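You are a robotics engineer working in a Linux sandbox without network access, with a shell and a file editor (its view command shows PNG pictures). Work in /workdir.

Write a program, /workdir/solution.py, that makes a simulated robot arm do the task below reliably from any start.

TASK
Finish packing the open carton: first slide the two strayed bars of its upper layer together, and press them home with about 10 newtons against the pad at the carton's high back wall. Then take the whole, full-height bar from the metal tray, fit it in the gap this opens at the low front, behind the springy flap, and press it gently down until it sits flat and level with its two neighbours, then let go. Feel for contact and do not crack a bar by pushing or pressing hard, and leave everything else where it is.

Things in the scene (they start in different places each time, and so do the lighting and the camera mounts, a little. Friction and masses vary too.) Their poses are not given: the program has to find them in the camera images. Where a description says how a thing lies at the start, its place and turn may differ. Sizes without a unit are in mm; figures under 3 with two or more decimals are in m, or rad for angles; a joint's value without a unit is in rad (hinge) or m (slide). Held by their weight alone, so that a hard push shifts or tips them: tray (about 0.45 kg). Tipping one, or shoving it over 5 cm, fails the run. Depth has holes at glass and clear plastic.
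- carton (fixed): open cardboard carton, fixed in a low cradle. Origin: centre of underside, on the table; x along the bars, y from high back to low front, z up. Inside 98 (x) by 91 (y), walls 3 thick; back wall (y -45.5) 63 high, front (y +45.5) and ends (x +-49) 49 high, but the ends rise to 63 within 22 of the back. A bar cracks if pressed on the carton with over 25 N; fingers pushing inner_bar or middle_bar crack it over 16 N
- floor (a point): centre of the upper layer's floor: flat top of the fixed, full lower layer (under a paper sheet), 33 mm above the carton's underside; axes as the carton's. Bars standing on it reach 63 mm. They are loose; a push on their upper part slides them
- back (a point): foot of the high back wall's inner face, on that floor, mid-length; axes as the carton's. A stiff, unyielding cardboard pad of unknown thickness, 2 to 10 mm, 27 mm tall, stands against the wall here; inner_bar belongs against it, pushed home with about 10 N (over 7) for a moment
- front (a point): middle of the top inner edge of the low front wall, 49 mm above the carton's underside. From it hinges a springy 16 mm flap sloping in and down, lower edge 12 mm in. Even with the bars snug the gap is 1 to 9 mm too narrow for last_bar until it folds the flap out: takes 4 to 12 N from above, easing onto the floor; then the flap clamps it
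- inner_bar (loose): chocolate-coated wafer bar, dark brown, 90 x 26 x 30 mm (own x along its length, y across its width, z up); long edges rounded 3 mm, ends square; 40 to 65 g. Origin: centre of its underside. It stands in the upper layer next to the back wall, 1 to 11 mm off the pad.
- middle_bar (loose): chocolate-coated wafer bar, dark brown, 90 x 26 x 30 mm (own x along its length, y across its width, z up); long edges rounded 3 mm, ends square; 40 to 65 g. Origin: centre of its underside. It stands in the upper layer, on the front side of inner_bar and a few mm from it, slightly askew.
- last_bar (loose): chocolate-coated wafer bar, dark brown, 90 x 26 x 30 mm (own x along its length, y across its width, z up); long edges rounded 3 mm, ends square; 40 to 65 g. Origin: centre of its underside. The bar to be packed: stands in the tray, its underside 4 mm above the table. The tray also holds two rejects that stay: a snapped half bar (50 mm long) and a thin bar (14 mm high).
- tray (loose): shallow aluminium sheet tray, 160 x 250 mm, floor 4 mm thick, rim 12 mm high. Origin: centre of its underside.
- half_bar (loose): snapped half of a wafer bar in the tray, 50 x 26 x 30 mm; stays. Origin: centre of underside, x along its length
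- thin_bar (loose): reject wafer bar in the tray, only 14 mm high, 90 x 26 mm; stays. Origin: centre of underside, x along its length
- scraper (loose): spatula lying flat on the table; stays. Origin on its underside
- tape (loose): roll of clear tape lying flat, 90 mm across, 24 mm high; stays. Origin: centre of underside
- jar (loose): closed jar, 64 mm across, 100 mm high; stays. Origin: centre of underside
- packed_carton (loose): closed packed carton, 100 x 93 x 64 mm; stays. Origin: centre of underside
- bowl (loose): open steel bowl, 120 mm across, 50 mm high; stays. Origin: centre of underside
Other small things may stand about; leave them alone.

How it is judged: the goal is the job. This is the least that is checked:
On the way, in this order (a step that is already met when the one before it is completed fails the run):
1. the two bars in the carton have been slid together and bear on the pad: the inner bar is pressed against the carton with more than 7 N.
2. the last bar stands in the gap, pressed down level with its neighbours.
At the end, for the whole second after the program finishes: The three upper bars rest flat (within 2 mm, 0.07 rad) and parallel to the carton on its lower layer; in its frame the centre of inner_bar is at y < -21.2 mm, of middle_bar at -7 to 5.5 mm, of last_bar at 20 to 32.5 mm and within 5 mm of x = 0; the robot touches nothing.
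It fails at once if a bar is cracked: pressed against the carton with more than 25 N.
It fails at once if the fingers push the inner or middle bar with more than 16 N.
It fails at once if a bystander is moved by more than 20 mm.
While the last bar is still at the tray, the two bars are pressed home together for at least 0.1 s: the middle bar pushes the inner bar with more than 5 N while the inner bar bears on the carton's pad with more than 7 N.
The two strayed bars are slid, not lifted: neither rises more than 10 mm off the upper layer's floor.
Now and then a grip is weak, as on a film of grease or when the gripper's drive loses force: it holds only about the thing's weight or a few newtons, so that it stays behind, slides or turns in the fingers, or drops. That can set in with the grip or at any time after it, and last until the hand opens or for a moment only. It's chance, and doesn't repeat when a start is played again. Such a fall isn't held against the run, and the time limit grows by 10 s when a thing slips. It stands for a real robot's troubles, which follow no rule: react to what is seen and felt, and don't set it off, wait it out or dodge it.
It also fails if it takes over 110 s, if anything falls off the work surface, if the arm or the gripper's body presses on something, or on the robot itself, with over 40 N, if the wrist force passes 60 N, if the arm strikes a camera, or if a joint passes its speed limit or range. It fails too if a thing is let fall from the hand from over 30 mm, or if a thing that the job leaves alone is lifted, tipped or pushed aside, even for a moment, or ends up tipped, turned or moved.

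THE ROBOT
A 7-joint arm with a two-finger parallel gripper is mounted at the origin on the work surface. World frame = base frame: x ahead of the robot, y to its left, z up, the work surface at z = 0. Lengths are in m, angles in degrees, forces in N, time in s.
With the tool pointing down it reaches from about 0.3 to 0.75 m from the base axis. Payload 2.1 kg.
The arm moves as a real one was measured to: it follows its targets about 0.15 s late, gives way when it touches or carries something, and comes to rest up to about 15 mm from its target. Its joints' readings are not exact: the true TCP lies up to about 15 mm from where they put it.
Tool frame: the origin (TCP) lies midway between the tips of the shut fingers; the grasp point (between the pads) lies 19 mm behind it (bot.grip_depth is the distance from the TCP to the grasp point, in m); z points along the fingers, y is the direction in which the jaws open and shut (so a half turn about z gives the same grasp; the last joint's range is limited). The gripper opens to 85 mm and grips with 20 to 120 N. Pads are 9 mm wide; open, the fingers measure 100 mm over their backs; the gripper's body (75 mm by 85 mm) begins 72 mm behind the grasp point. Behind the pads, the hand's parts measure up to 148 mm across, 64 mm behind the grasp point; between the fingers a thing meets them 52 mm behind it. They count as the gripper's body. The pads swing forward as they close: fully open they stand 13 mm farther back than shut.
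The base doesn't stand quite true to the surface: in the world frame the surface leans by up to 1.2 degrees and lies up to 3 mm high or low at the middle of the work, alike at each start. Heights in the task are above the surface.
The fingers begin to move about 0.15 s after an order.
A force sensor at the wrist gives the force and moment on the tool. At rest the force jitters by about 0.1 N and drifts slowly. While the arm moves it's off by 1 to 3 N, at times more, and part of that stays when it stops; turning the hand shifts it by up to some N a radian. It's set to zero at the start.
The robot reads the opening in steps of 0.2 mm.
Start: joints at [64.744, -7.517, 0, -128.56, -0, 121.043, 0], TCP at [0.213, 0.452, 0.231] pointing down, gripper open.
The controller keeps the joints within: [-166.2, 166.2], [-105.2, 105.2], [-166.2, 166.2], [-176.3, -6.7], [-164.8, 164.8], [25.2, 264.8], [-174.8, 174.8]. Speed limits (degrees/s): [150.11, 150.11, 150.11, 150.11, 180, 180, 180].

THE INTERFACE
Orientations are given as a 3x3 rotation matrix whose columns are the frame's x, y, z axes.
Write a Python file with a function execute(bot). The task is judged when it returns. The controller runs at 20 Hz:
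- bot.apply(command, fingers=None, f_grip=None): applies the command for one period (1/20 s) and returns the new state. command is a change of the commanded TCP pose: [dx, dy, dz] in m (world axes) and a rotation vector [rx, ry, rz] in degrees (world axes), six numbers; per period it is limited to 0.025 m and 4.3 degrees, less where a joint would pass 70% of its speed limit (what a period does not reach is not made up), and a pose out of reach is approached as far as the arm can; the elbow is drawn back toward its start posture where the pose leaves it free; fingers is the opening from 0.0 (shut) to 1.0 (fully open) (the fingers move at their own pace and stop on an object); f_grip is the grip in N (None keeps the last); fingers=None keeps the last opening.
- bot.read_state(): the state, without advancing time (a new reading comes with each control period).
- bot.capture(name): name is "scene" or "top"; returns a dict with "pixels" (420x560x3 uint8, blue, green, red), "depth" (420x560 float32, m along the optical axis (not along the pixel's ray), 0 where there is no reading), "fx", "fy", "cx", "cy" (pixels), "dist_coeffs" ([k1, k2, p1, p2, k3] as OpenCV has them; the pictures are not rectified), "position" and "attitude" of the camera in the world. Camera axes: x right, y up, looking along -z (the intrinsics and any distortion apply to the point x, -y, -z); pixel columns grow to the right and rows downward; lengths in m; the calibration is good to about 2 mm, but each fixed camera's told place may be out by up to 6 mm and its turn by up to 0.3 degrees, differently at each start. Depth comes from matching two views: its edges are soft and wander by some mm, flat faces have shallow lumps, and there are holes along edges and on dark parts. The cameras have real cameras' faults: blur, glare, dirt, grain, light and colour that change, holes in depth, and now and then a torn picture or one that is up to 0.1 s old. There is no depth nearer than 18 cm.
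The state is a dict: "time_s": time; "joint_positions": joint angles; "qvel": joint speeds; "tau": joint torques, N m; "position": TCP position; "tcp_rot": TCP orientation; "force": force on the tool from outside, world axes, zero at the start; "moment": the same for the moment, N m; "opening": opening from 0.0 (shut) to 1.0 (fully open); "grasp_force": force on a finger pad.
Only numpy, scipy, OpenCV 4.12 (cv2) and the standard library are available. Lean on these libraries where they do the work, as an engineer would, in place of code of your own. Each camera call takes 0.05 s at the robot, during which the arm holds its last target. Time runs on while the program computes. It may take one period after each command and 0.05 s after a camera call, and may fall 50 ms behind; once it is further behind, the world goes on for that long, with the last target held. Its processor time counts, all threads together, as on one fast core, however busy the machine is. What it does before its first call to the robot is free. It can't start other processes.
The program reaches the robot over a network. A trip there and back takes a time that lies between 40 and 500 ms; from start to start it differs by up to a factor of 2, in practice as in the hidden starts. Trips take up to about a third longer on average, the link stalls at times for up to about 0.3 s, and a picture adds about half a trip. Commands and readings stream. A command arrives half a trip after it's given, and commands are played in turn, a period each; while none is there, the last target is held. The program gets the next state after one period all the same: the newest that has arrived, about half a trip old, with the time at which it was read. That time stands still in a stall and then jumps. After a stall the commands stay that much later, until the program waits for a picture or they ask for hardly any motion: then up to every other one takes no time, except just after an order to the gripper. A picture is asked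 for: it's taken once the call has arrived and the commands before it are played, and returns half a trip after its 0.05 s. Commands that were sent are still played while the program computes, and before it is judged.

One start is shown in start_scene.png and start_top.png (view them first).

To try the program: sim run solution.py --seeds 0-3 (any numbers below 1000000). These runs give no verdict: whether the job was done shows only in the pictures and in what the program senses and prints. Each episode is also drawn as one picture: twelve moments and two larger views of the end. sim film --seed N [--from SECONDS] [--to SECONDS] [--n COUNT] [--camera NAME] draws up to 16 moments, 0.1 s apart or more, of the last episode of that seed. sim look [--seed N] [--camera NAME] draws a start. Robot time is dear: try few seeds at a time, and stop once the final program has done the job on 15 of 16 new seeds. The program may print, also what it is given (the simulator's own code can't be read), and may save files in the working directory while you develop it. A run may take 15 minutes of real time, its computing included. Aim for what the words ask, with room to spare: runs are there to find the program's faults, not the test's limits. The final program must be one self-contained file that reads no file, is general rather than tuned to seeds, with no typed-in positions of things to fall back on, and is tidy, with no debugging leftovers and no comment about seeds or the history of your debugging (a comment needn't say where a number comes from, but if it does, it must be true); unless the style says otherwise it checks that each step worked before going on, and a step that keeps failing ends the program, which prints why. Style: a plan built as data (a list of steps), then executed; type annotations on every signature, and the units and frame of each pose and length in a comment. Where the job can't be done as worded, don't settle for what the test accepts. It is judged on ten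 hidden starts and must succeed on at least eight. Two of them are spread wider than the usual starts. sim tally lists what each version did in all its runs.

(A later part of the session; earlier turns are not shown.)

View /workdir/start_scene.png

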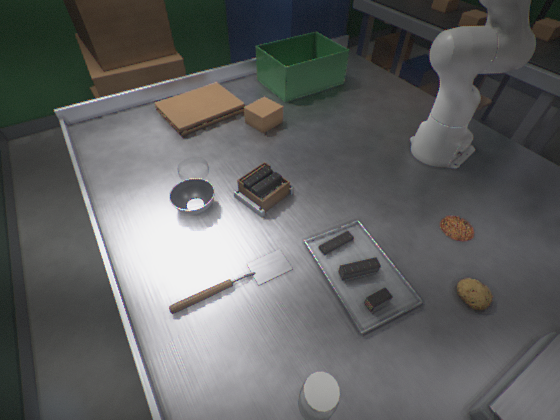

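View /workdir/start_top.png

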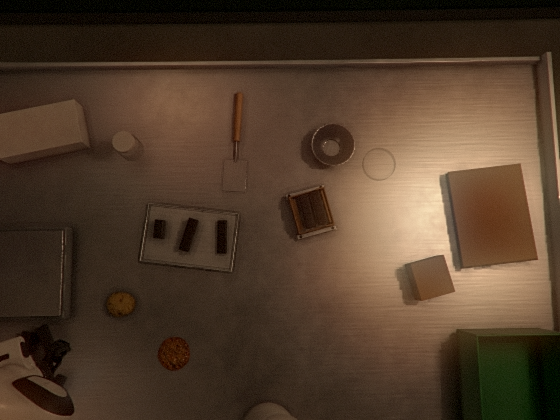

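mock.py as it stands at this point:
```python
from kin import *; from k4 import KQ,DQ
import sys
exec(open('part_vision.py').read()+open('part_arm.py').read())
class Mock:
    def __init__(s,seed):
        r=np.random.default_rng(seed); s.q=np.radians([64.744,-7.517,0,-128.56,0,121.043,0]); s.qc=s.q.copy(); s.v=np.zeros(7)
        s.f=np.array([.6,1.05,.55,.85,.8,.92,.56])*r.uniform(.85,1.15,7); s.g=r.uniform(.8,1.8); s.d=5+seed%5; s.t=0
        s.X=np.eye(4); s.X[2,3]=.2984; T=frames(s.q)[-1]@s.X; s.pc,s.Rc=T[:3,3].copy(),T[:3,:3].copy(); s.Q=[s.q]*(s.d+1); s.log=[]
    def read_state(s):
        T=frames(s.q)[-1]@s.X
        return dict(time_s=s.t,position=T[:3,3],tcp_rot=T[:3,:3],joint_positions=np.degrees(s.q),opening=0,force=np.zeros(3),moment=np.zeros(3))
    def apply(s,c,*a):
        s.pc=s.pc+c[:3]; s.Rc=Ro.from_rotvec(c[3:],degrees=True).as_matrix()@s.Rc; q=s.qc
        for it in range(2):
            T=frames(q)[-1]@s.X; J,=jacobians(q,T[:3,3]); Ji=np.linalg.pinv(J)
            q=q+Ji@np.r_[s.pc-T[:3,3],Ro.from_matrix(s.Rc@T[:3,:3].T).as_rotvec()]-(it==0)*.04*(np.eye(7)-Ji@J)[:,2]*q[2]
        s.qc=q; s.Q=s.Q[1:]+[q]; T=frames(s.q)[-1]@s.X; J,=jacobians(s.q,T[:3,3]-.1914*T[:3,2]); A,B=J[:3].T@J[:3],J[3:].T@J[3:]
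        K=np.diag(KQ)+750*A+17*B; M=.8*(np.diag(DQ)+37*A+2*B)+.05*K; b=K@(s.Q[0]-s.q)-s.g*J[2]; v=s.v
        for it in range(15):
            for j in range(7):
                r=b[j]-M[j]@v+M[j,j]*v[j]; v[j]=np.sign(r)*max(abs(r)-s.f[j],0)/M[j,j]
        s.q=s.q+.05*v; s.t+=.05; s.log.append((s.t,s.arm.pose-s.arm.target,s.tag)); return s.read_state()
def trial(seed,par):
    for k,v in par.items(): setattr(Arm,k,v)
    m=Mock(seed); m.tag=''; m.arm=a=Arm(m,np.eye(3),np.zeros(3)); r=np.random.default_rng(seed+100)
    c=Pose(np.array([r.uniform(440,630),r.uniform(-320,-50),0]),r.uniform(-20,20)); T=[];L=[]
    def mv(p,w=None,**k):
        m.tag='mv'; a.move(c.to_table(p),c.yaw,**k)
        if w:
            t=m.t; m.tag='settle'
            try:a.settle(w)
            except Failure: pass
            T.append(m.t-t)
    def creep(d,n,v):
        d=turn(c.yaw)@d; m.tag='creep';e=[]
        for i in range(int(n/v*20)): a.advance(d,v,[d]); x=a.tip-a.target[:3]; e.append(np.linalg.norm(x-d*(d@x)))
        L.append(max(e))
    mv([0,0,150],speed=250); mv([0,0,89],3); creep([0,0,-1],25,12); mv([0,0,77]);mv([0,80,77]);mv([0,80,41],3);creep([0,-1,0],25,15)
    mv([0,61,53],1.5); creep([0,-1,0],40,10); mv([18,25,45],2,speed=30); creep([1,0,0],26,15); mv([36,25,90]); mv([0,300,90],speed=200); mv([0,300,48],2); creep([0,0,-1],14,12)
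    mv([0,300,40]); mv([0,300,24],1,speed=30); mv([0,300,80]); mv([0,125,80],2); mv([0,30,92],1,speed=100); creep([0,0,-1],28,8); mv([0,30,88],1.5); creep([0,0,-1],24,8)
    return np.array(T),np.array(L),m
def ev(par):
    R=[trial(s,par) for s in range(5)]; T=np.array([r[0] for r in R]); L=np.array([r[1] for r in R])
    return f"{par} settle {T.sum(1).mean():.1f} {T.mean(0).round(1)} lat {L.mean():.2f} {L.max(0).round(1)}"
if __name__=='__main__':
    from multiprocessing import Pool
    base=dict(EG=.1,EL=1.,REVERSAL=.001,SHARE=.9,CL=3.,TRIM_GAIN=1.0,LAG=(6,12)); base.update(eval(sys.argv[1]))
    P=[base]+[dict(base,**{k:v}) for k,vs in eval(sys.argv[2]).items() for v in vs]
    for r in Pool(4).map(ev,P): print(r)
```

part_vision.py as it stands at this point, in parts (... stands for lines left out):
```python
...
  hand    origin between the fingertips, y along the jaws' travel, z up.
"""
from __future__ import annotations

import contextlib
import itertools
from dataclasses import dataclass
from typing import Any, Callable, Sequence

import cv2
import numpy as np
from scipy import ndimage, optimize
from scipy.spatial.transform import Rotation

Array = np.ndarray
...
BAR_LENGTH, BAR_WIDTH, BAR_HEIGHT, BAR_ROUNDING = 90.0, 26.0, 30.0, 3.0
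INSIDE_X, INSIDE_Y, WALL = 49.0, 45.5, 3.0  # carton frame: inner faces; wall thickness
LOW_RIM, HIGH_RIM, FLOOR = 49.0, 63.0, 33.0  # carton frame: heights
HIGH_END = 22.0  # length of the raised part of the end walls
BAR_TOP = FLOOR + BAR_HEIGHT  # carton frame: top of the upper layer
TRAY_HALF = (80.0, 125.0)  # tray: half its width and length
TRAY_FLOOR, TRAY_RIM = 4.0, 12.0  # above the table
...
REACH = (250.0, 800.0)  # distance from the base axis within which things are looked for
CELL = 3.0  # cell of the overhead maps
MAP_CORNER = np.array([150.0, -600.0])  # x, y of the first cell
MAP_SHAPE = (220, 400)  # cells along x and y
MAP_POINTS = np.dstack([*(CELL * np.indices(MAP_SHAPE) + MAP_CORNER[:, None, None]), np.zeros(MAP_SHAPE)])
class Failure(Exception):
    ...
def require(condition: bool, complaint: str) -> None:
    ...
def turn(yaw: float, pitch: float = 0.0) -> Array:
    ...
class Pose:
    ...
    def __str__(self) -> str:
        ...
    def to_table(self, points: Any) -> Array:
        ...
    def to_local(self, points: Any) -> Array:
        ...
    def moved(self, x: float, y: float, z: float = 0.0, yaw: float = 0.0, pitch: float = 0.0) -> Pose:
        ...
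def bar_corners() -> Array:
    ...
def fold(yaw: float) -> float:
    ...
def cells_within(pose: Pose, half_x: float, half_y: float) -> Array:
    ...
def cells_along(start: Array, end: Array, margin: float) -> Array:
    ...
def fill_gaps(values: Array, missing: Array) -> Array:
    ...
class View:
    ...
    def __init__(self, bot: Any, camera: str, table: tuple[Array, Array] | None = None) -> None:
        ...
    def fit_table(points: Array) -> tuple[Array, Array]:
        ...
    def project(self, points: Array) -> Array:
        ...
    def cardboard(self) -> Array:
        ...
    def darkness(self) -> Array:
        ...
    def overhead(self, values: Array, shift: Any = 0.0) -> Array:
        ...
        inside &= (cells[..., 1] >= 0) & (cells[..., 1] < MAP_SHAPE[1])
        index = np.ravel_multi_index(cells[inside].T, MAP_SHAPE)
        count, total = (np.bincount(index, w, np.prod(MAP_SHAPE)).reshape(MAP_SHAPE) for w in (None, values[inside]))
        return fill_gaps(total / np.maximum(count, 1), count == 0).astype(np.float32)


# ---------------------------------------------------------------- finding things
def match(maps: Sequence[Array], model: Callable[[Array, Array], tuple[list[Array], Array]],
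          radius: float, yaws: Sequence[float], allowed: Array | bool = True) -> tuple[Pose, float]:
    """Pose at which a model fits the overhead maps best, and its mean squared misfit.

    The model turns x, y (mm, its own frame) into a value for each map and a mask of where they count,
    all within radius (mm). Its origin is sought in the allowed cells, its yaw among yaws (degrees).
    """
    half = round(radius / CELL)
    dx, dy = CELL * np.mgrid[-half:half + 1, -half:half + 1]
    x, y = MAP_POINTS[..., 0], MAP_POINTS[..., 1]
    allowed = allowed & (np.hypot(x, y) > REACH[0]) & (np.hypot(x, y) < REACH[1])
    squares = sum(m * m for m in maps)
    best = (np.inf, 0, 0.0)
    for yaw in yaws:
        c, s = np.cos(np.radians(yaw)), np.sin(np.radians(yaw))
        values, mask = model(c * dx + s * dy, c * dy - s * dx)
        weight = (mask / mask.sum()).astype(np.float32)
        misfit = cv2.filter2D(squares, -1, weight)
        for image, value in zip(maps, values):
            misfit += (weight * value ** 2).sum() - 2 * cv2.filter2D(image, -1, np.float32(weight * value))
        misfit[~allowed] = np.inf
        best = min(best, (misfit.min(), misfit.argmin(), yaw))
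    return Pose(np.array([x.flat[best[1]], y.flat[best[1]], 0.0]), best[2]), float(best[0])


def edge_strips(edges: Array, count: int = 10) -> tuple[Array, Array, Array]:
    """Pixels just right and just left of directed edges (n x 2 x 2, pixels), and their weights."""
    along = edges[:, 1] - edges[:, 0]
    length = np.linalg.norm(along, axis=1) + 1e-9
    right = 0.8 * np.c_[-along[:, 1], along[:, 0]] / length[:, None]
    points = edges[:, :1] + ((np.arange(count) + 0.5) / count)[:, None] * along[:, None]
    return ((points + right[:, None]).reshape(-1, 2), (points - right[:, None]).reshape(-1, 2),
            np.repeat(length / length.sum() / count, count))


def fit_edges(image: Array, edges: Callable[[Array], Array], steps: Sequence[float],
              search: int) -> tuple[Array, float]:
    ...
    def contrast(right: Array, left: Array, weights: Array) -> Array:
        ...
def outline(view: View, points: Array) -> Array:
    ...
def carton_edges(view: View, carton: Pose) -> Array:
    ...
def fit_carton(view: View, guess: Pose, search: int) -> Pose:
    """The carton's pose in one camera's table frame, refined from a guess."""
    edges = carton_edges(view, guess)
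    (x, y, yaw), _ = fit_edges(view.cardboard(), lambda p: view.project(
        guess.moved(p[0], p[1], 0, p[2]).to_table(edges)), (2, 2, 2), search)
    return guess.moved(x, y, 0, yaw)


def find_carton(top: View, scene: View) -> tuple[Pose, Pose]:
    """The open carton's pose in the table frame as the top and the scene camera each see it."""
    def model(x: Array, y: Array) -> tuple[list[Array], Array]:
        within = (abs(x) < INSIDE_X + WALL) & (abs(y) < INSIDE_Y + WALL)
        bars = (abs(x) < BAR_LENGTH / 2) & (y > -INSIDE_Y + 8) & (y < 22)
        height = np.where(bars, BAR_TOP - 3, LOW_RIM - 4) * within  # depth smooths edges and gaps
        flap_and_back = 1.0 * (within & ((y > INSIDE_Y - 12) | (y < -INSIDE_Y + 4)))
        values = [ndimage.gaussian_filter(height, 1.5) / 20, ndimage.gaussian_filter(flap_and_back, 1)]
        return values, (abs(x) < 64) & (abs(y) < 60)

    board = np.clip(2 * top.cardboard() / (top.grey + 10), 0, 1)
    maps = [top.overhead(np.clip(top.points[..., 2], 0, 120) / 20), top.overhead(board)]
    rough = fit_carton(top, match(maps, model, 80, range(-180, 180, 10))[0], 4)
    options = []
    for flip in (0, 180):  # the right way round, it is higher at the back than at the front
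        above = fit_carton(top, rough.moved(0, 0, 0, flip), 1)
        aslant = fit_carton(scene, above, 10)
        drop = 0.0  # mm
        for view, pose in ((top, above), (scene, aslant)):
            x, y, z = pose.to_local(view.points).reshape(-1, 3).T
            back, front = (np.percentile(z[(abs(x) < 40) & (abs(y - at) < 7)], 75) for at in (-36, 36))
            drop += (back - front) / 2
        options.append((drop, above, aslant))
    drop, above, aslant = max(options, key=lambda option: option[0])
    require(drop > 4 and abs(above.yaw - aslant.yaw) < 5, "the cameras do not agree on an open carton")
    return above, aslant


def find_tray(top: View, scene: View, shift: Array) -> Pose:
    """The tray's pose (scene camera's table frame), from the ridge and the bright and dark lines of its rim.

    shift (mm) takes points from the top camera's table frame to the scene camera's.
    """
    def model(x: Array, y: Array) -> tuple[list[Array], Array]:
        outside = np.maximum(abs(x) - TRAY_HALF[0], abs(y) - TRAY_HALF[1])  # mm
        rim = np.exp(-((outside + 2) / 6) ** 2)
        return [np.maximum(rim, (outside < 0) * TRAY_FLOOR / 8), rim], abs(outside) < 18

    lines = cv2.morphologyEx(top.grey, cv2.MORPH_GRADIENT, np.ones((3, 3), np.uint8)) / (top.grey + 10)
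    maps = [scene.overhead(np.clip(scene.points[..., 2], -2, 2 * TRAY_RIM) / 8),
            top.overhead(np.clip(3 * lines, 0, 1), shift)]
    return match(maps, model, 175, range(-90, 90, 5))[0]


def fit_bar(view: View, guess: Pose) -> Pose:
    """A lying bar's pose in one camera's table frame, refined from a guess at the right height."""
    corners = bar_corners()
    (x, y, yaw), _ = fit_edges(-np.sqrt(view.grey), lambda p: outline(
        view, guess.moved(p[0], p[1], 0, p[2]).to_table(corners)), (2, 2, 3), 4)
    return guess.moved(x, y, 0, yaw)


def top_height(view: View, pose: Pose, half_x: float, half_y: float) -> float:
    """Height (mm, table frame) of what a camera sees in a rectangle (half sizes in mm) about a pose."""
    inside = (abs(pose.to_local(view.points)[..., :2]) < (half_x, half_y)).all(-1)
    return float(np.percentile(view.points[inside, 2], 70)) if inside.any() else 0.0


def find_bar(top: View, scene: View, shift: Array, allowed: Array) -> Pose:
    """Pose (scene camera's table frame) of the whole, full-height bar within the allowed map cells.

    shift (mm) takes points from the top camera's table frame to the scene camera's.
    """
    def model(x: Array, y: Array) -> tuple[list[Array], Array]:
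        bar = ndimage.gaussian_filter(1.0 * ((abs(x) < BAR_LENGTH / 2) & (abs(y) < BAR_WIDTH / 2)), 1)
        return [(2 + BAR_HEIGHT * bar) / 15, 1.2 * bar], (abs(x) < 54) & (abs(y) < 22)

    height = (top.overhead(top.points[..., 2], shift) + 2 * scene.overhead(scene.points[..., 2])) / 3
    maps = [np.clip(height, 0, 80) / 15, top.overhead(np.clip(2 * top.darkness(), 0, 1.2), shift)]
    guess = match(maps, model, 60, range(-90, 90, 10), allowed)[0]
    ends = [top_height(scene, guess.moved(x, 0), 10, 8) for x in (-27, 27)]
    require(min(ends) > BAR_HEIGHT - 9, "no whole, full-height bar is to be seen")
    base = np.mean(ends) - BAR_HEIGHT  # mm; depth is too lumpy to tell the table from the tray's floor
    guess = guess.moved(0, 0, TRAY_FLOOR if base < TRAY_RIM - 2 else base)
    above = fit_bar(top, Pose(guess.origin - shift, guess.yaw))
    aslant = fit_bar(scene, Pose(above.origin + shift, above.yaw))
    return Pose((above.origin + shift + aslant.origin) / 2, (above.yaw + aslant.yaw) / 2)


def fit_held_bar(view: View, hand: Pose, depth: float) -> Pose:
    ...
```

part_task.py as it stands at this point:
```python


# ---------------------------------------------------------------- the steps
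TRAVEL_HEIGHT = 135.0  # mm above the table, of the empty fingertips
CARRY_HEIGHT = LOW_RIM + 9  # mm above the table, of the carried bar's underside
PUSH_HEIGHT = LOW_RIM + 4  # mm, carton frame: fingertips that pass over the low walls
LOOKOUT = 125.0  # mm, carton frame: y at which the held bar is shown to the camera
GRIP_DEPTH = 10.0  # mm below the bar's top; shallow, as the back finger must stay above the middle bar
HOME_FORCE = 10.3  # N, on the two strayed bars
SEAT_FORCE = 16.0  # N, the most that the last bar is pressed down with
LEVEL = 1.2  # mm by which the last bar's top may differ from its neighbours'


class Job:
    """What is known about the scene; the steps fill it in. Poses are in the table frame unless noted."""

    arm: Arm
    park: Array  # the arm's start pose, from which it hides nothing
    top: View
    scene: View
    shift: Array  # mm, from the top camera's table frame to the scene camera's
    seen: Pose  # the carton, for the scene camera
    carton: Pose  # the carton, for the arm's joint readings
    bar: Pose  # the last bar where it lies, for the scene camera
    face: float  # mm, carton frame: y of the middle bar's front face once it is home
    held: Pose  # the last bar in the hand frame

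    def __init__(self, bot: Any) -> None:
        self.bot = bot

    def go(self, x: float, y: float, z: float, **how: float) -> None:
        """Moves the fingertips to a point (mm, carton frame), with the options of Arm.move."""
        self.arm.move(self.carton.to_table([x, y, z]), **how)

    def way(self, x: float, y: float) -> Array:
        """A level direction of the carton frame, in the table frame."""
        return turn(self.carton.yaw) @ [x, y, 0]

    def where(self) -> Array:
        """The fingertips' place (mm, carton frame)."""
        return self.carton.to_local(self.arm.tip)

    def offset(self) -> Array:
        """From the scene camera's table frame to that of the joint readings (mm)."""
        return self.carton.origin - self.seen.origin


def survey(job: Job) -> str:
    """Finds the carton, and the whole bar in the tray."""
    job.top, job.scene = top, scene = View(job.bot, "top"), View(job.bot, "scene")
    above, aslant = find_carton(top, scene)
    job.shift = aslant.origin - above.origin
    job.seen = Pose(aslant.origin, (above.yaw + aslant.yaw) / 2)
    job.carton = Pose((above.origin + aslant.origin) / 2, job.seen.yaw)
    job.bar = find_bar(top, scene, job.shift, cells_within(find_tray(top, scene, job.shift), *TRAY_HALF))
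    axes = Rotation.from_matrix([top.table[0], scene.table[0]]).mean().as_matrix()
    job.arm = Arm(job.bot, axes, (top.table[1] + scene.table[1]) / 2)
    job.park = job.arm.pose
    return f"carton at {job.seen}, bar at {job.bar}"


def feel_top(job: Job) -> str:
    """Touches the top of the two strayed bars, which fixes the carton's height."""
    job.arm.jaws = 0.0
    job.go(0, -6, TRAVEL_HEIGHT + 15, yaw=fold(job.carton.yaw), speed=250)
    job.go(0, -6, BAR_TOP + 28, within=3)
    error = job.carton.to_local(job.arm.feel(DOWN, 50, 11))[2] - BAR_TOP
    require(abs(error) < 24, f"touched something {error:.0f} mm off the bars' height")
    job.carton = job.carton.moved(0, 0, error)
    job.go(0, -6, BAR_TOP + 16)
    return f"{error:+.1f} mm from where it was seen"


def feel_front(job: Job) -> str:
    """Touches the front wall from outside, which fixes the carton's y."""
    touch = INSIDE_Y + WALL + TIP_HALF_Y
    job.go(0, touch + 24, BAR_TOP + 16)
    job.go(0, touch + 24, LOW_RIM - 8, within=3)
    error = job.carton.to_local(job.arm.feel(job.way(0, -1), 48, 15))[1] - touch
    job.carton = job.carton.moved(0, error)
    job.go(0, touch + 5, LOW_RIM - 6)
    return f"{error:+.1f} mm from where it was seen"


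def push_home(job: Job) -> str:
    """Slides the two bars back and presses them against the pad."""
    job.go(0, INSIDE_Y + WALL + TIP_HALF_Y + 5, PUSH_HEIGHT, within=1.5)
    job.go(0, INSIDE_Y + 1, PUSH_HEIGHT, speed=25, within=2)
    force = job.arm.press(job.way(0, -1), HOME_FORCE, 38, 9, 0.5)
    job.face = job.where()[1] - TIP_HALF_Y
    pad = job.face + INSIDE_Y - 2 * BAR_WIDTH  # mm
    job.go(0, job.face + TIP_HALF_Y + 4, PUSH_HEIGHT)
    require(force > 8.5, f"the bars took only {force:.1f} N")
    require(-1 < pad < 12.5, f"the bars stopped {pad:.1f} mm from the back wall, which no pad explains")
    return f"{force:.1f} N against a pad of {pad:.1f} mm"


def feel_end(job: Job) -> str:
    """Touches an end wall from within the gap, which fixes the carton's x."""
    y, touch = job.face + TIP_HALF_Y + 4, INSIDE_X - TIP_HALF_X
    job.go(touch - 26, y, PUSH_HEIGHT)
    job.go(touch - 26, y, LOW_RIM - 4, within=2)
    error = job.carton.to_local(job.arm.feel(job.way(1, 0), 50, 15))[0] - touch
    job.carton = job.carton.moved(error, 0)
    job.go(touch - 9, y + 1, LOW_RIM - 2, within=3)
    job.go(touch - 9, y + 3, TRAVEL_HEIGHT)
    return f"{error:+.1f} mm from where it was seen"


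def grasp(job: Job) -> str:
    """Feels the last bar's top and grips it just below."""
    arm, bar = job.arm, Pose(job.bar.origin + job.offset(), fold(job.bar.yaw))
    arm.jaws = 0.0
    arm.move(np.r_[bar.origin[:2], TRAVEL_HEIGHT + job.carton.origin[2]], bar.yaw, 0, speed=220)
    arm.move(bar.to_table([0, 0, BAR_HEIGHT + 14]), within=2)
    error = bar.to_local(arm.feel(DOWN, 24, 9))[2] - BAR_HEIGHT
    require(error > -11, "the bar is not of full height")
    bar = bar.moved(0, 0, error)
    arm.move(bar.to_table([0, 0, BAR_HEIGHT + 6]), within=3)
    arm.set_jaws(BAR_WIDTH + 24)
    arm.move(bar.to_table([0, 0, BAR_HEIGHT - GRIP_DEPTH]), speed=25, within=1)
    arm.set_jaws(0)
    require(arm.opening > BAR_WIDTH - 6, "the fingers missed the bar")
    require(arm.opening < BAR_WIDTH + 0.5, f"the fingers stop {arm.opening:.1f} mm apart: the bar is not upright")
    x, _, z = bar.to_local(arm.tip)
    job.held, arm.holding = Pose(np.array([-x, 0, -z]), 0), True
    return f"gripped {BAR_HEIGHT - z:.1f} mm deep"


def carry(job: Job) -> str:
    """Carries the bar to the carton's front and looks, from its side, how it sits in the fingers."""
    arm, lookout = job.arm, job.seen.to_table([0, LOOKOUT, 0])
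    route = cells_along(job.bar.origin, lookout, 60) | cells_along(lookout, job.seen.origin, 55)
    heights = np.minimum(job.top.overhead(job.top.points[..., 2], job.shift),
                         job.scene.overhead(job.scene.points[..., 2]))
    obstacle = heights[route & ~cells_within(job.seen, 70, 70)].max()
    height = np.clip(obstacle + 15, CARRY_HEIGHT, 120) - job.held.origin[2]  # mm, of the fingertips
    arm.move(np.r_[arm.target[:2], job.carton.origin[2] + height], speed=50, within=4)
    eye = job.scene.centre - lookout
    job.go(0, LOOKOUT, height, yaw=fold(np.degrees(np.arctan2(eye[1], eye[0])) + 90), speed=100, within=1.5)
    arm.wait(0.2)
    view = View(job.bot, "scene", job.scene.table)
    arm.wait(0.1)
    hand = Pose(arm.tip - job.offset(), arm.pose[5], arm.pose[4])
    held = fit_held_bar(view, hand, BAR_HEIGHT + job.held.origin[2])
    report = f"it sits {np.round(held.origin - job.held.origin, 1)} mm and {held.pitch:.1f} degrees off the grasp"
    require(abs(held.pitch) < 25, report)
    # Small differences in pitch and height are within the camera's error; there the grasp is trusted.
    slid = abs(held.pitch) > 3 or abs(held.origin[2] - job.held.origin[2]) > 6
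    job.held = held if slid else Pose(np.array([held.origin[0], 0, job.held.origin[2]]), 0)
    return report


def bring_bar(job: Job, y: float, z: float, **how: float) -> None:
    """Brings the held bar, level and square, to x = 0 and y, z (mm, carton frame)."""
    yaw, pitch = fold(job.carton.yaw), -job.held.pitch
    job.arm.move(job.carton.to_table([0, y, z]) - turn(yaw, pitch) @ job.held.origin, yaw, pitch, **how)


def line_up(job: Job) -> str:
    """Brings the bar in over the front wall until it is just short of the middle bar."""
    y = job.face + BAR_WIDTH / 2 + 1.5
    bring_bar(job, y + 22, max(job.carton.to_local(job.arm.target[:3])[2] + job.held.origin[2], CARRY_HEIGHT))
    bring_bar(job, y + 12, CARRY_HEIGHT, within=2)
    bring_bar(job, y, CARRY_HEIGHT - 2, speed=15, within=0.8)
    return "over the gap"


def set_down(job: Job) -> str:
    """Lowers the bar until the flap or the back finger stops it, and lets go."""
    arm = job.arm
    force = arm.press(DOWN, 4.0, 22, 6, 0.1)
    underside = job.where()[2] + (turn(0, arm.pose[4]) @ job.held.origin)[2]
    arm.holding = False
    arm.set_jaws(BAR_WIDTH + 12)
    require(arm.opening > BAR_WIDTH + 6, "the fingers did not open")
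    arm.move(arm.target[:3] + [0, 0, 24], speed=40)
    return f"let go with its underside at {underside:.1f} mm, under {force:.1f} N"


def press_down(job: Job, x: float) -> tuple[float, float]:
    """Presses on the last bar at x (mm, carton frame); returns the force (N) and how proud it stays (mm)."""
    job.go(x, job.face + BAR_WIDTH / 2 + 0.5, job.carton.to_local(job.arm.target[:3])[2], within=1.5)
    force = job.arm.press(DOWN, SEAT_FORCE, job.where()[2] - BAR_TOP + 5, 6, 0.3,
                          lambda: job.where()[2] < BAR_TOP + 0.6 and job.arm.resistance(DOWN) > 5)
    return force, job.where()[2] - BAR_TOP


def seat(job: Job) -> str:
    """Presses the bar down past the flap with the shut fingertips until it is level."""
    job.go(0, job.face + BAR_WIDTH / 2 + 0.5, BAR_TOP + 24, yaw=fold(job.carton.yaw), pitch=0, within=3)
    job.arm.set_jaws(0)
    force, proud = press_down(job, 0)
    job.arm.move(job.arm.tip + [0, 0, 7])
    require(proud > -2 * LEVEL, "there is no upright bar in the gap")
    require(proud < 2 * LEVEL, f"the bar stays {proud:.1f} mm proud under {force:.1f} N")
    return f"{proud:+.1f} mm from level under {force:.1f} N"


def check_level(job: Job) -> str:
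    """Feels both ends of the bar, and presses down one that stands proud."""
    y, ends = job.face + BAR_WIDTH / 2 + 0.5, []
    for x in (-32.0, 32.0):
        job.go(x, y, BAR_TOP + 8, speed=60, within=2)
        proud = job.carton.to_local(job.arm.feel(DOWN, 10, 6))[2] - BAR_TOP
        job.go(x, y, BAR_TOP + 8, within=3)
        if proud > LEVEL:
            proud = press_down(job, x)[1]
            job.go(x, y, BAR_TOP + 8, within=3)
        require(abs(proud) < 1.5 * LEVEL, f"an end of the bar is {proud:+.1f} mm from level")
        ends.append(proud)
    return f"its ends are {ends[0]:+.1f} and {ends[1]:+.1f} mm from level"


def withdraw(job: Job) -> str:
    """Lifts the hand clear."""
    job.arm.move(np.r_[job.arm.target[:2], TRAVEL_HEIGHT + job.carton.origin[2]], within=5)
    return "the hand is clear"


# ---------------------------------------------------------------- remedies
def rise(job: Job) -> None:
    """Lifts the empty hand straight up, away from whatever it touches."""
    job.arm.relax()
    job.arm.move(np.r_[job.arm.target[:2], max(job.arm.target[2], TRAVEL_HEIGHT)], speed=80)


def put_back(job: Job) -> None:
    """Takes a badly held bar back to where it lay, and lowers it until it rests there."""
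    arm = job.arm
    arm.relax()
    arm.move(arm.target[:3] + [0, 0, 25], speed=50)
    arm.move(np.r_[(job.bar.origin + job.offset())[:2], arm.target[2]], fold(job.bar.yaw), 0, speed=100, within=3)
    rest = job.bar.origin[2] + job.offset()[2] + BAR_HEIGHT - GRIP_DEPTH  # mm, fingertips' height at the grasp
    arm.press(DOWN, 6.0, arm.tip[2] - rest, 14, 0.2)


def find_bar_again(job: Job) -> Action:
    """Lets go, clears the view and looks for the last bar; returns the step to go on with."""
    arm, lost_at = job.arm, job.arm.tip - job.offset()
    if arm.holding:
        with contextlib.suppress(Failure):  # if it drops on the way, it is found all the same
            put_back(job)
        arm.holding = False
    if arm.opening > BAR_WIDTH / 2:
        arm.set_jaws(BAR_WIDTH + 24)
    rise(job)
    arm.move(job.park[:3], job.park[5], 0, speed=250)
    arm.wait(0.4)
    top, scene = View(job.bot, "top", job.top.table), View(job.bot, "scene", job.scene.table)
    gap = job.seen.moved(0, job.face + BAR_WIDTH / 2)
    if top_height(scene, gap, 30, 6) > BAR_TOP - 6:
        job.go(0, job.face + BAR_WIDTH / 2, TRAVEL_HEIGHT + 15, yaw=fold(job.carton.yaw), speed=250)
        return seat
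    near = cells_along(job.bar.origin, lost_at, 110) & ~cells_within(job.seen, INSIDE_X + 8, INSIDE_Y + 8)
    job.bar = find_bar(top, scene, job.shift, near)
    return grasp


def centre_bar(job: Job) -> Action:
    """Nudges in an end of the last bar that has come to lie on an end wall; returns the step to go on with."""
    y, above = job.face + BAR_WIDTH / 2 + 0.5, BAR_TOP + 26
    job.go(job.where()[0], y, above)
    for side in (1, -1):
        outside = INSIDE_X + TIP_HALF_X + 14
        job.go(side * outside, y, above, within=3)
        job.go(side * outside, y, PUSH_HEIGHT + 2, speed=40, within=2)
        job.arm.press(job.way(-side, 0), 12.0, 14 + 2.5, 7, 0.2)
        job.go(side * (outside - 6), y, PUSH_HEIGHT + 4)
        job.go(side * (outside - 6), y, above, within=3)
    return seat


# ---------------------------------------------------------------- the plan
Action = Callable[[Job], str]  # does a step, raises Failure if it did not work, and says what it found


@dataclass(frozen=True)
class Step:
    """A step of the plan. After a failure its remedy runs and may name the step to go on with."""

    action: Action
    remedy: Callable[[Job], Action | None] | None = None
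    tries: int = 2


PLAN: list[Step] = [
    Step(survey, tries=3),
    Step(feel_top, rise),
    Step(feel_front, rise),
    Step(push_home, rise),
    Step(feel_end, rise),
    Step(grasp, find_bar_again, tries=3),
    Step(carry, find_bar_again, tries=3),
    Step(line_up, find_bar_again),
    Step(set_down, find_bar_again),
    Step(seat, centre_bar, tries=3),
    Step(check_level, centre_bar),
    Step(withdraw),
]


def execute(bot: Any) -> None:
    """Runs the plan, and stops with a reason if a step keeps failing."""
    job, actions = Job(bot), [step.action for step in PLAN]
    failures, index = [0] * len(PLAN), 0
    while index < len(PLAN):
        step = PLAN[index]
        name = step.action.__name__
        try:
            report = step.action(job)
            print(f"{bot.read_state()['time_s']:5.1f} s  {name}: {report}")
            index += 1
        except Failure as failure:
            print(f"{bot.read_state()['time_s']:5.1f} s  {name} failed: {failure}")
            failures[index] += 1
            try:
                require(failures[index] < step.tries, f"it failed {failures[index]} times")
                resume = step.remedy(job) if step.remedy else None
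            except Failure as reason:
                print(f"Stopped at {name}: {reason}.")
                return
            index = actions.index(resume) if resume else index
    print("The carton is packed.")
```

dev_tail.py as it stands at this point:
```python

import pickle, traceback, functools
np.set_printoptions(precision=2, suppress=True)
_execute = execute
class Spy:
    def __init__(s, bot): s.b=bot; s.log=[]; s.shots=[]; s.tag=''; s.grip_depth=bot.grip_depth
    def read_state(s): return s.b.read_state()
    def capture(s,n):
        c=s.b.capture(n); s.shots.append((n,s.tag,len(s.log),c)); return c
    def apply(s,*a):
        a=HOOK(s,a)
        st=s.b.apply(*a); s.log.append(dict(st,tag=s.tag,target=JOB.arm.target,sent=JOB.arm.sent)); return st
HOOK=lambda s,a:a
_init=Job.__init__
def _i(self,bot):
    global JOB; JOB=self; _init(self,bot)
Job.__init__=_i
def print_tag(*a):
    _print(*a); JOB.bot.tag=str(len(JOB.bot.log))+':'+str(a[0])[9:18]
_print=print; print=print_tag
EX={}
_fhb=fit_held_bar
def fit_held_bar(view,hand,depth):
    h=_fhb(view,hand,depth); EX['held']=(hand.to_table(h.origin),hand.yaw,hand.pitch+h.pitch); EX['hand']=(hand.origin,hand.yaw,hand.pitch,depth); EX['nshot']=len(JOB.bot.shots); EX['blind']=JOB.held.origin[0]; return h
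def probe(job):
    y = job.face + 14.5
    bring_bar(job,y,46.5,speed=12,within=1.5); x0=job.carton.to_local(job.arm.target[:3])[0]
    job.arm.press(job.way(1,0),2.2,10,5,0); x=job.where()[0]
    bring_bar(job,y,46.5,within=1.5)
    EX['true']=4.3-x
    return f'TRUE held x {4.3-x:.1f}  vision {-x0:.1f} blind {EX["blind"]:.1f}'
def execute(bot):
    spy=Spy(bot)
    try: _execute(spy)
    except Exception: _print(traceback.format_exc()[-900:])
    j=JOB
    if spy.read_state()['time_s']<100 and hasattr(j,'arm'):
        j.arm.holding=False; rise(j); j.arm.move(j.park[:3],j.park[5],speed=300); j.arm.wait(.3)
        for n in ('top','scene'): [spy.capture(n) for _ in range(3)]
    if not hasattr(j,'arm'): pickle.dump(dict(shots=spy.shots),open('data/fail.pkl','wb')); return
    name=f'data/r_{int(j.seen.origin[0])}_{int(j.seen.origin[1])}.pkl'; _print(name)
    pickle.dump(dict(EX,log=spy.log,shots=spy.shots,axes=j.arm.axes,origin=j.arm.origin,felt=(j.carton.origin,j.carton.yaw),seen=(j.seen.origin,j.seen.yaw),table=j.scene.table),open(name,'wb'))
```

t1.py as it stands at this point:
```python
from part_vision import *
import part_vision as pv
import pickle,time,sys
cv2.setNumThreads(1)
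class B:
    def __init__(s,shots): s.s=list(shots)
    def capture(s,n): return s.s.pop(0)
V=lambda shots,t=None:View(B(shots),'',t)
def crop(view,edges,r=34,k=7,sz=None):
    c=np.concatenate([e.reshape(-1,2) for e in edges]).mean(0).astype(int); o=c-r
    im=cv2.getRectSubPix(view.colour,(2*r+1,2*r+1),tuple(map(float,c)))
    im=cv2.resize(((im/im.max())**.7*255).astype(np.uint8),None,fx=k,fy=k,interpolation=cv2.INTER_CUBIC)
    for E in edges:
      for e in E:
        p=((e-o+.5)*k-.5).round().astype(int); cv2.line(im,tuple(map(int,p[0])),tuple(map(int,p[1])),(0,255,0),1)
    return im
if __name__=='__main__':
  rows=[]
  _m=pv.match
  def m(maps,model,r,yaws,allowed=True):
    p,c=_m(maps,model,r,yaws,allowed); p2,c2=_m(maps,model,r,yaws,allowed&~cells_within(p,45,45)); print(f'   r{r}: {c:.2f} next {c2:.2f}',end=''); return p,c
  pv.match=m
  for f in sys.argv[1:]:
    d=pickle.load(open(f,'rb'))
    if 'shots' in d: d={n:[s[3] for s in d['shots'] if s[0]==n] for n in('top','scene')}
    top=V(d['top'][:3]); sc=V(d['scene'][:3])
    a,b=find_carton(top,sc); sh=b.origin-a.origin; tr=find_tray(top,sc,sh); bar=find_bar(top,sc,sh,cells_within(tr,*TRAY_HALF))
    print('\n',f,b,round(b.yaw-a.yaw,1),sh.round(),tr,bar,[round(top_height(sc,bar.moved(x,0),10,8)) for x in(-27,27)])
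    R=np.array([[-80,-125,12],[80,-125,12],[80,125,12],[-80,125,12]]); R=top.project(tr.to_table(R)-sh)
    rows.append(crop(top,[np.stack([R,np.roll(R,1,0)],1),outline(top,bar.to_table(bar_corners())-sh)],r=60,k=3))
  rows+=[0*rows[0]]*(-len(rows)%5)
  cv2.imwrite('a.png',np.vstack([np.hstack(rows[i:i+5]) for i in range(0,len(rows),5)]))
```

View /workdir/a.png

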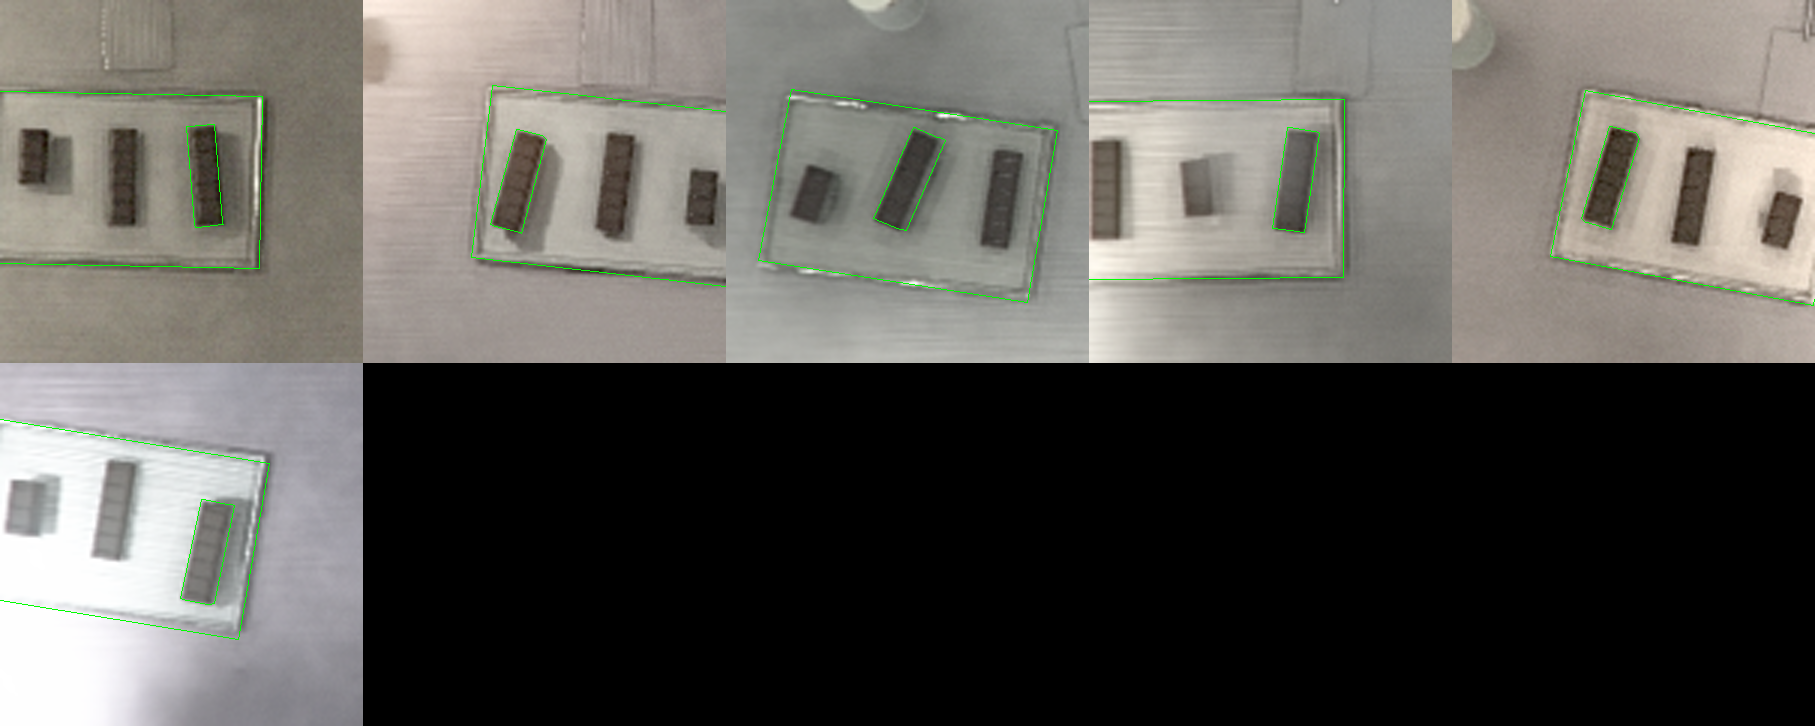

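```bash
cd /workdir; python3 - <<'E'
v=open('part_vision.py').read()
a=v.index('def match('); b=v.index('def edge_strips')
v=v[:a]+'''def matches(maps: Sequence[Array], model: Callable[[Array, Array], tuple[list[Array], Array]],
            radius: float, yaws: Sequence[float], allowed: Array | bool = True) -> Iterator[Pose]:
    """The three separate poses (table frame) at which a model fits the overhead maps best, best first.

    The model turns x, y (mm, its own frame) into a value for each map and a mask of where they count,
    all within radius (mm). Its origin is sought in the allowed cells, its yaw among yaws (degrees).
    """
    half = round(radius / CELL)
    dx, dy = CELL * np.mgrid[-half:half + 1, -half:half + 1]
    squares, misfits = sum(image * image for image in maps), []
    for yaw in yaws:
        c, s = np.cos(np.radians(yaw)), np.sin(np.radians(yaw))
        values, mask = model(c * dx + s * dy, c * dy - s * dx)
        weight = np.float32(mask / mask.sum())
        misfits.append(cv2.filter2D(squares, -1, weight) + sum(
            float((weight * value ** 2).sum()) - 2 * cv2.filter2D(image, -1, np.float32(weight * value))
            for image, value in zip(maps, values)))
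    distance = np.linalg.norm(MAP_POINTS, axis=-1)
    misfit = np.where(allowed & (distance > REACH[0]) & (distance < REACH[1]), np.min(misfits, axis=0), np.inf)
    for _ in range(3):
        cell = np.unravel_index(misfit.argmin(), MAP_SHAPE)
        if np.isfinite(misfit[cell]):
            pose = Pose(MAP_POINTS[cell], yaws[np.argmin([each[cell] for each in misfits])])
            yield pose
            misfit[cells_within(pose, radius * 0.75, radius * 0.5)] = np.inf


'''+v[b:]
v=v.replace("Callable, Sequence","Callable, Iterator, Sequence")
a=v.index('    rough = fit_carton(top, match'); b=v.index('def find_tray')
v=v[:a]+'''    for guess in matches(maps, model, 80, range(-180, 180, 10)):
        rough, options = fit_carton(top, guess, 4), []
        for flip in (0, 180):  # the right way round, it is higher at the back than at the front
            above = fit_carton(top, rough.moved(0, 0, 0, flip), 1)
            aslant = fit_carton(scene, above, 10)
            back, front = (np.mean([top_height(view, pose.moved(0, y), 40, 7)
                                    for view, pose in ((top, above), (scene, aslant))]) for y in (-36, 36))
            options.append((back - front, front, above, aslant))
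        drop, front, above, aslant = max(options, key=lambda option: option[0])
        if drop > 5 and abs(front - LOW_RIM) < 12 and abs(above.yaw - aslant.yaw) < 5:
            return above, aslant
    raise Failure("no open carton is to be seen")


'''+v[b:]
v=v.replace('''def find_tray(top: View, scene: View, shift: Array) -> Pose:
    """The tray's pose (scene camera's table frame), from the ridge and the bright and dark lines of its rim.''','''def find_trays(top: View, scene: View, shift: Array) -> Iterator[Pose]:
    """Likely poses (scene camera's table frame) of the tray, from the ridge and the lines of its rim.''')
v=v.replace("return match(maps, model, 175, range(-90, 90, 5))[0]","return matches(maps, model, 175, range(-90, 90, 5))")
a=v.index('def top_height'); b=v.index('def find_bar')
th=v[a:b]; v=v[:a]+v[b:]; v=v.replace('def find_carton(',th+'def find_carton(')
v=v.replace('''def find_bar(top: View, scene: View, shift: Array, allowed: Array) -> Pose:
    """Pose (scene camera's table frame) of the whole, full-height bar within the allowed map cells.''','''def find_bar(top: View, scene: View, shift: Array, regions: Iterable[Array]) -> Pose:
    """Pose (scene camera's table frame) of the whole, full-height bar in the first region (map mask) with one.''')
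v=v.replace("Callable, Iterator","Callable, Iterable, Iterator")
a=v.index('    guess = match(maps, model, 60'); b=v.index('def fit_held_bar')
v=v[:a]+'''    for region in regions:
        for guess in matches(maps, model, 60, range(-90, 90, 10), region):
            guess = guess.moved(0, 0, TRAY_FLOOR)
            above = fit_bar(top, Pose(guess.origin - shift, guess.yaw))
            aslant = fit_bar(scene, Pose(above.origin + shift, above.yaw))
            bar = Pose((above.origin + shift + aslant.origin) / 2, (above.yaw + aslant.yaw) / 2)
            along = [top_height(scene, bar.moved(x, 0), 7, 7) for x in (-31, 0, 31)]
            beside = [top_height(scene, bar.moved(0, y), 25, 4) for y in (-25, 25)]
            if min(along) > BAR_HEIGHT - 6 and min(beside) < BAR_HEIGHT / 2 and max(along) < 2 * BAR_HEIGHT:
                return bar.moved(0, 0, max(along[1] - BAR_HEIGHT - TRAY_FLOOR - 3, 0))  # less the lumps in depth
    raise Failure("no whole, full-height bar is to be seen")


'''+v[b:]
v=v.replace('''    inside = (abs(pose.to_local(view.points)[..., :2]) < (half_x, half_y)).all(-1)
''','''    x, y, _ = np.moveaxis(pose.to_local(view.points), -1, 0)
    inside = (abs(x) < half_x) & (abs(y) < half_y)
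''')
open('part_vision.py','w').write(v)
s=open('part_task.py').read()
s=s.replace("    job.bar = find_bar(top, scene, job.shift, cells_within(find_tray(top, scene, job.shift), *TRAY_HALF))","    trays = (cells_within(tray, *TRAY_HALF) for tray in find_trays(top, scene, job.shift))\n    job.bar = find_bar(top, scene, job.shift, trays)").replace("job.shift, near)","job.shift, [near])")
open('part_task.py','w').write(s)
s=open('t1.py').read()
s=s[:s.index("  _m=pv.match")]+'''  for f in sys.argv[1:]:
    d=pickle.load(open(f,'rb'))
    if 'shots' in d: d={n:[s[3] for s in d['shots'] if s[0]==n] for n in('top','scene')}
    top=V(d['top'][:3]); sc=V(d['scene'][:3]); t=time.time()
    a,b=find_carton(top,sc); sh=b.origin-a.origin; tr=next(find_trays(top,sc,sh)); bar=find_bar(top,sc,sh,[cells_within(tr,*TRAY_HALF)])
    print(f,b,round(b.yaw-a.yaw,1),sh.round(),[round(top_height(v,p.moved(0,y),40,7)) for v,p in((top,a),(sc,b)) for y in(-36,36)],tr,bar,[round(top_height(sc,bar.moved(x,0),7,7)) for x in(-31,0,31)],[round(top_height(sc,bar.moved(0,y),25,4)) for y in(-25,25)],round(time.time()-t,1))
'''+s[s.index("    R=np.array"):]
open('t1.py','w').write(s)
E
python3 t1.py data/s?.pkl
cat > mk.sh <<'E'
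cat part_vision.py part_arm.py part_task.py > solution.py; cat solution.py dev_tail.py > dev.py
cp dev.py probe.py; echo "PLAN.insert(8,Step(probe,find_bar_again))" >> probe.py
E
sh mk.sh; sim run probe.py --seeds 6-9
```

```text
data/s0.pkl (619, -242) mm, 18.9 degrees 0.4 [-12.  -2.   0.] [50, 44, 60, 41] (549, 84) mm, 0.0 degrees (553, 11) mm, 5.9 degrees [34, 35, 33] [15, 3] 1.8
data/s1.pkl (515, -313) mm, 3.4 degrees 0.8 [1. 7. 0.] [57, 43, 60, 44] (513, 45) mm, -5.0 degrees (514, 134) mm, -13.0 degrees [33, 35, 34] [18, 4] 1.4
data/s2.pkl (535, -65) mm, 12.7 degrees 1.3 [ 5. -8.  0.] [55, 41, 60, 42] (495, 276) mm, -10.0 degrees (509, 274) mm, -23.2 degrees [35, 34, 34] [12, 3] 1.5
data/s3.pkl (450, -92) mm, 19.6 degrees 0.3 [-10.  -2.   0.] [47, 40, 57, 43] (429, 219) mm, 0.0 degrees (436, 136) mm, -8.4 degrees [34, 35, 35] [14, 3] 1.3
data/s4.pkl (527, -207) mm, 13.3 degrees 1.0 [ 0. -2.  0.] [58, 44, 62, 42] (570, 87) mm, -10.0 degrees (586, 168) mm, -15.4 degrees [34, 35, 34] [16, 5] 1.4
data/s5.pkl (503, -68) mm, -17.2 degrees 0.5 [ 3. -1.  0.] [53, 45, 62, 42] (438, 306) mm, -10.0 degrees (416, 223) mm, -11.6 degrees [34, 34, 35] [14, 5] 1.4
seed 6: ran (86.63 s, 1.55 s of it while the program computed)
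  peaks (forces smoothed over 0.04 s; joint_speed as a share of its limit): {'wrist_N': 9.55, 'joint_speed': 0.34}
  printed:
      3.5 s  survey: carton at (507, -176) mm, -4.3 degrees, bar at (476, 208) mm, -31.9 degrees
     10.8 s  feel_top: +3.8 mm from where it was seen
     15.9 s  feel_front: -3.3 mm from where it was seen
     26.1 s  push_home: 10.0 N against a pad of 4.3 mm
     32.1 s  feel_end: +4.4 mm from where it was seen
     42.7 s  grasp: gripped 9.0 mm deep
     48.9 s  carry: it sits [2.2 0.  0.1] mm and -1.0 degrees off the grasp
     52.1 s  line_up: over the gap
     59.6 s  probe: TRUE held x -0.1  vision 1.5 blind -0.7
     63.2 s  set_down: let go with its underside at 42.4 mm, under 3.5 N
     70.7 s  seat: +0.1 mm from level under 6.8 N
     79.5 s  check_level: its ends are -0.1 and +0.5 mm from level
     80.7 s  withdraw: the hand is clear
    The carton is packed.
    data/r_506_-175.pkl
seed 7: ran (83.02 s, 1.32 s of it while the program computed)
  peaks (forces smoothed over 0.04 s; joint_speed as a share of its limit): {'wrist_N': 9.56, 'joint_speed': 0.35}
  printed:
      2.8 s  survey: carton at (486, -192) mm, -6.8 degrees, bar at (448, 114) mm, 1.7 degrees
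      9.9 s  feel_top: +6.0 mm from where it was seen
     14.7 s  feel_front: -3.4 mm from where it was seen
     23.1 s  push_home: 9.8 N against a pad of 8.2 mm
     29.2 s  feel_end: +7.6 mm from where it was seen
     38.7 s  grasp: gripped 8.9 mm deep
     43.8 s  carry: it sits [ 4.4  0.  -4.5] mm and 0.8 degrees off the grasp
     47.0 s  line_up: over the gap
     56.0 s  probe: TRUE held x 2.7  vision 2.6 blind -1.9
     60.1 s  set_down: let go with its underside at 42.4 mm, under 3.3 N
     68.4 s  seat: +0.2 mm from level under 5.8 N
     76.2 s  check_level: its ends are -0.1 and +0.7 mm from level
     77.3 s  withdraw: the hand is clear
    The carton is packed.
    data/r_486_-192.pkl
seed 8: ran (92.29 s, 1.2 s of it while the program computed)
  peaks (forces smoothed over 0.04 s; joint_speed as a share of its limit): {'wrist_N': 9.98, 'joint_speed': 0.38}
  printed:
      3.2 s  survey: carton at (660, -165) mm, -16.0 degrees, bar at (601, 221) mm, 37.4 degrees
     10.6 s  feel_top: +6.0 mm from where it was seen
     15.6 s  feel_front: -2.8 mm from where it was seen
     27.4 s  push_home: 9.8 N against a pad of 3.0 mm
     35.5 s  feel_end: +3.9 mm from where it was seen
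     45.8 s  grasp: gripped 8.7 mm deep
     52.8 s  carry: it sits [6.3 0.  0.3] mm and 0.4 degrees off the grasp
     56.1 s  line_up: over the gap
     64.1 s  probe: TRUE held x 0.9  vision 5.3 blind -1.0
     68.0 s  set_down: let go with its underside at 41.9 mm, under 3.5 N
     75.6 s  seat: +0.1 mm from level under 6.8 N
     84.5 s  check_level: its ends are -0.1 and +0.6 mm from level
     85.7 s  withdraw: the hand is clear
    The carton is packed.
    data/r_660_-165.pkl
seed 9: ran (83.19 s, 1.57 s of it while the program computed)
  peaks (forces smoothed over 0.04 s; joint_speed as a share of its limit): {'wrist_N': 9.82, 'joint_speed': 0.31}
  printed:
      2.9 s  survey: carton at (594, -117) mm, 11.0 degrees, bar at (530, 184) mm, 11.1 degrees
      9.7 s  feel_top: +8.9 mm from where it was seen
     14.7 s  feel_front: -8.1 mm from where it was seen
     26.0 s  push_home: 9.7 N against a pad of 1.5 mm
     31.8 s  feel_end: +1.5 mm from where it was seen
     41.7 s  grasp: gripped 8.8 mm deep
     47.1 s  carry: it sits [5.7 0.  0.8] mm and 2.1 degrees off the grasp
     50.6 s  line_up: over the gap
     56.6 s  probe: TRUE held x 4.1  vision 4.2 blind -1.5
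     60.5 s  set_down: let go with its underside at 42.1 mm, under 3.7 N
     67.8 s  seat: -0.2 mm from level under 6.9 N
     76.4 s  check_level: its ends are -0.3 and +0.2 mm from level
     77.5 s  withdraw: the hand is clear
    The carton is packed.
    data/r_594_-116.pkl
seed 6 drawn, picture: /workdir/pics/film_17_6.png
seed 7 drawn, picture: /workdir/pics/film_17_7.png
seed 8 drawn, picture: /workdir/pics/film_17_8.png
seed 9 drawn, picture: /workdir/pics/film_17_9.png
4 run
```

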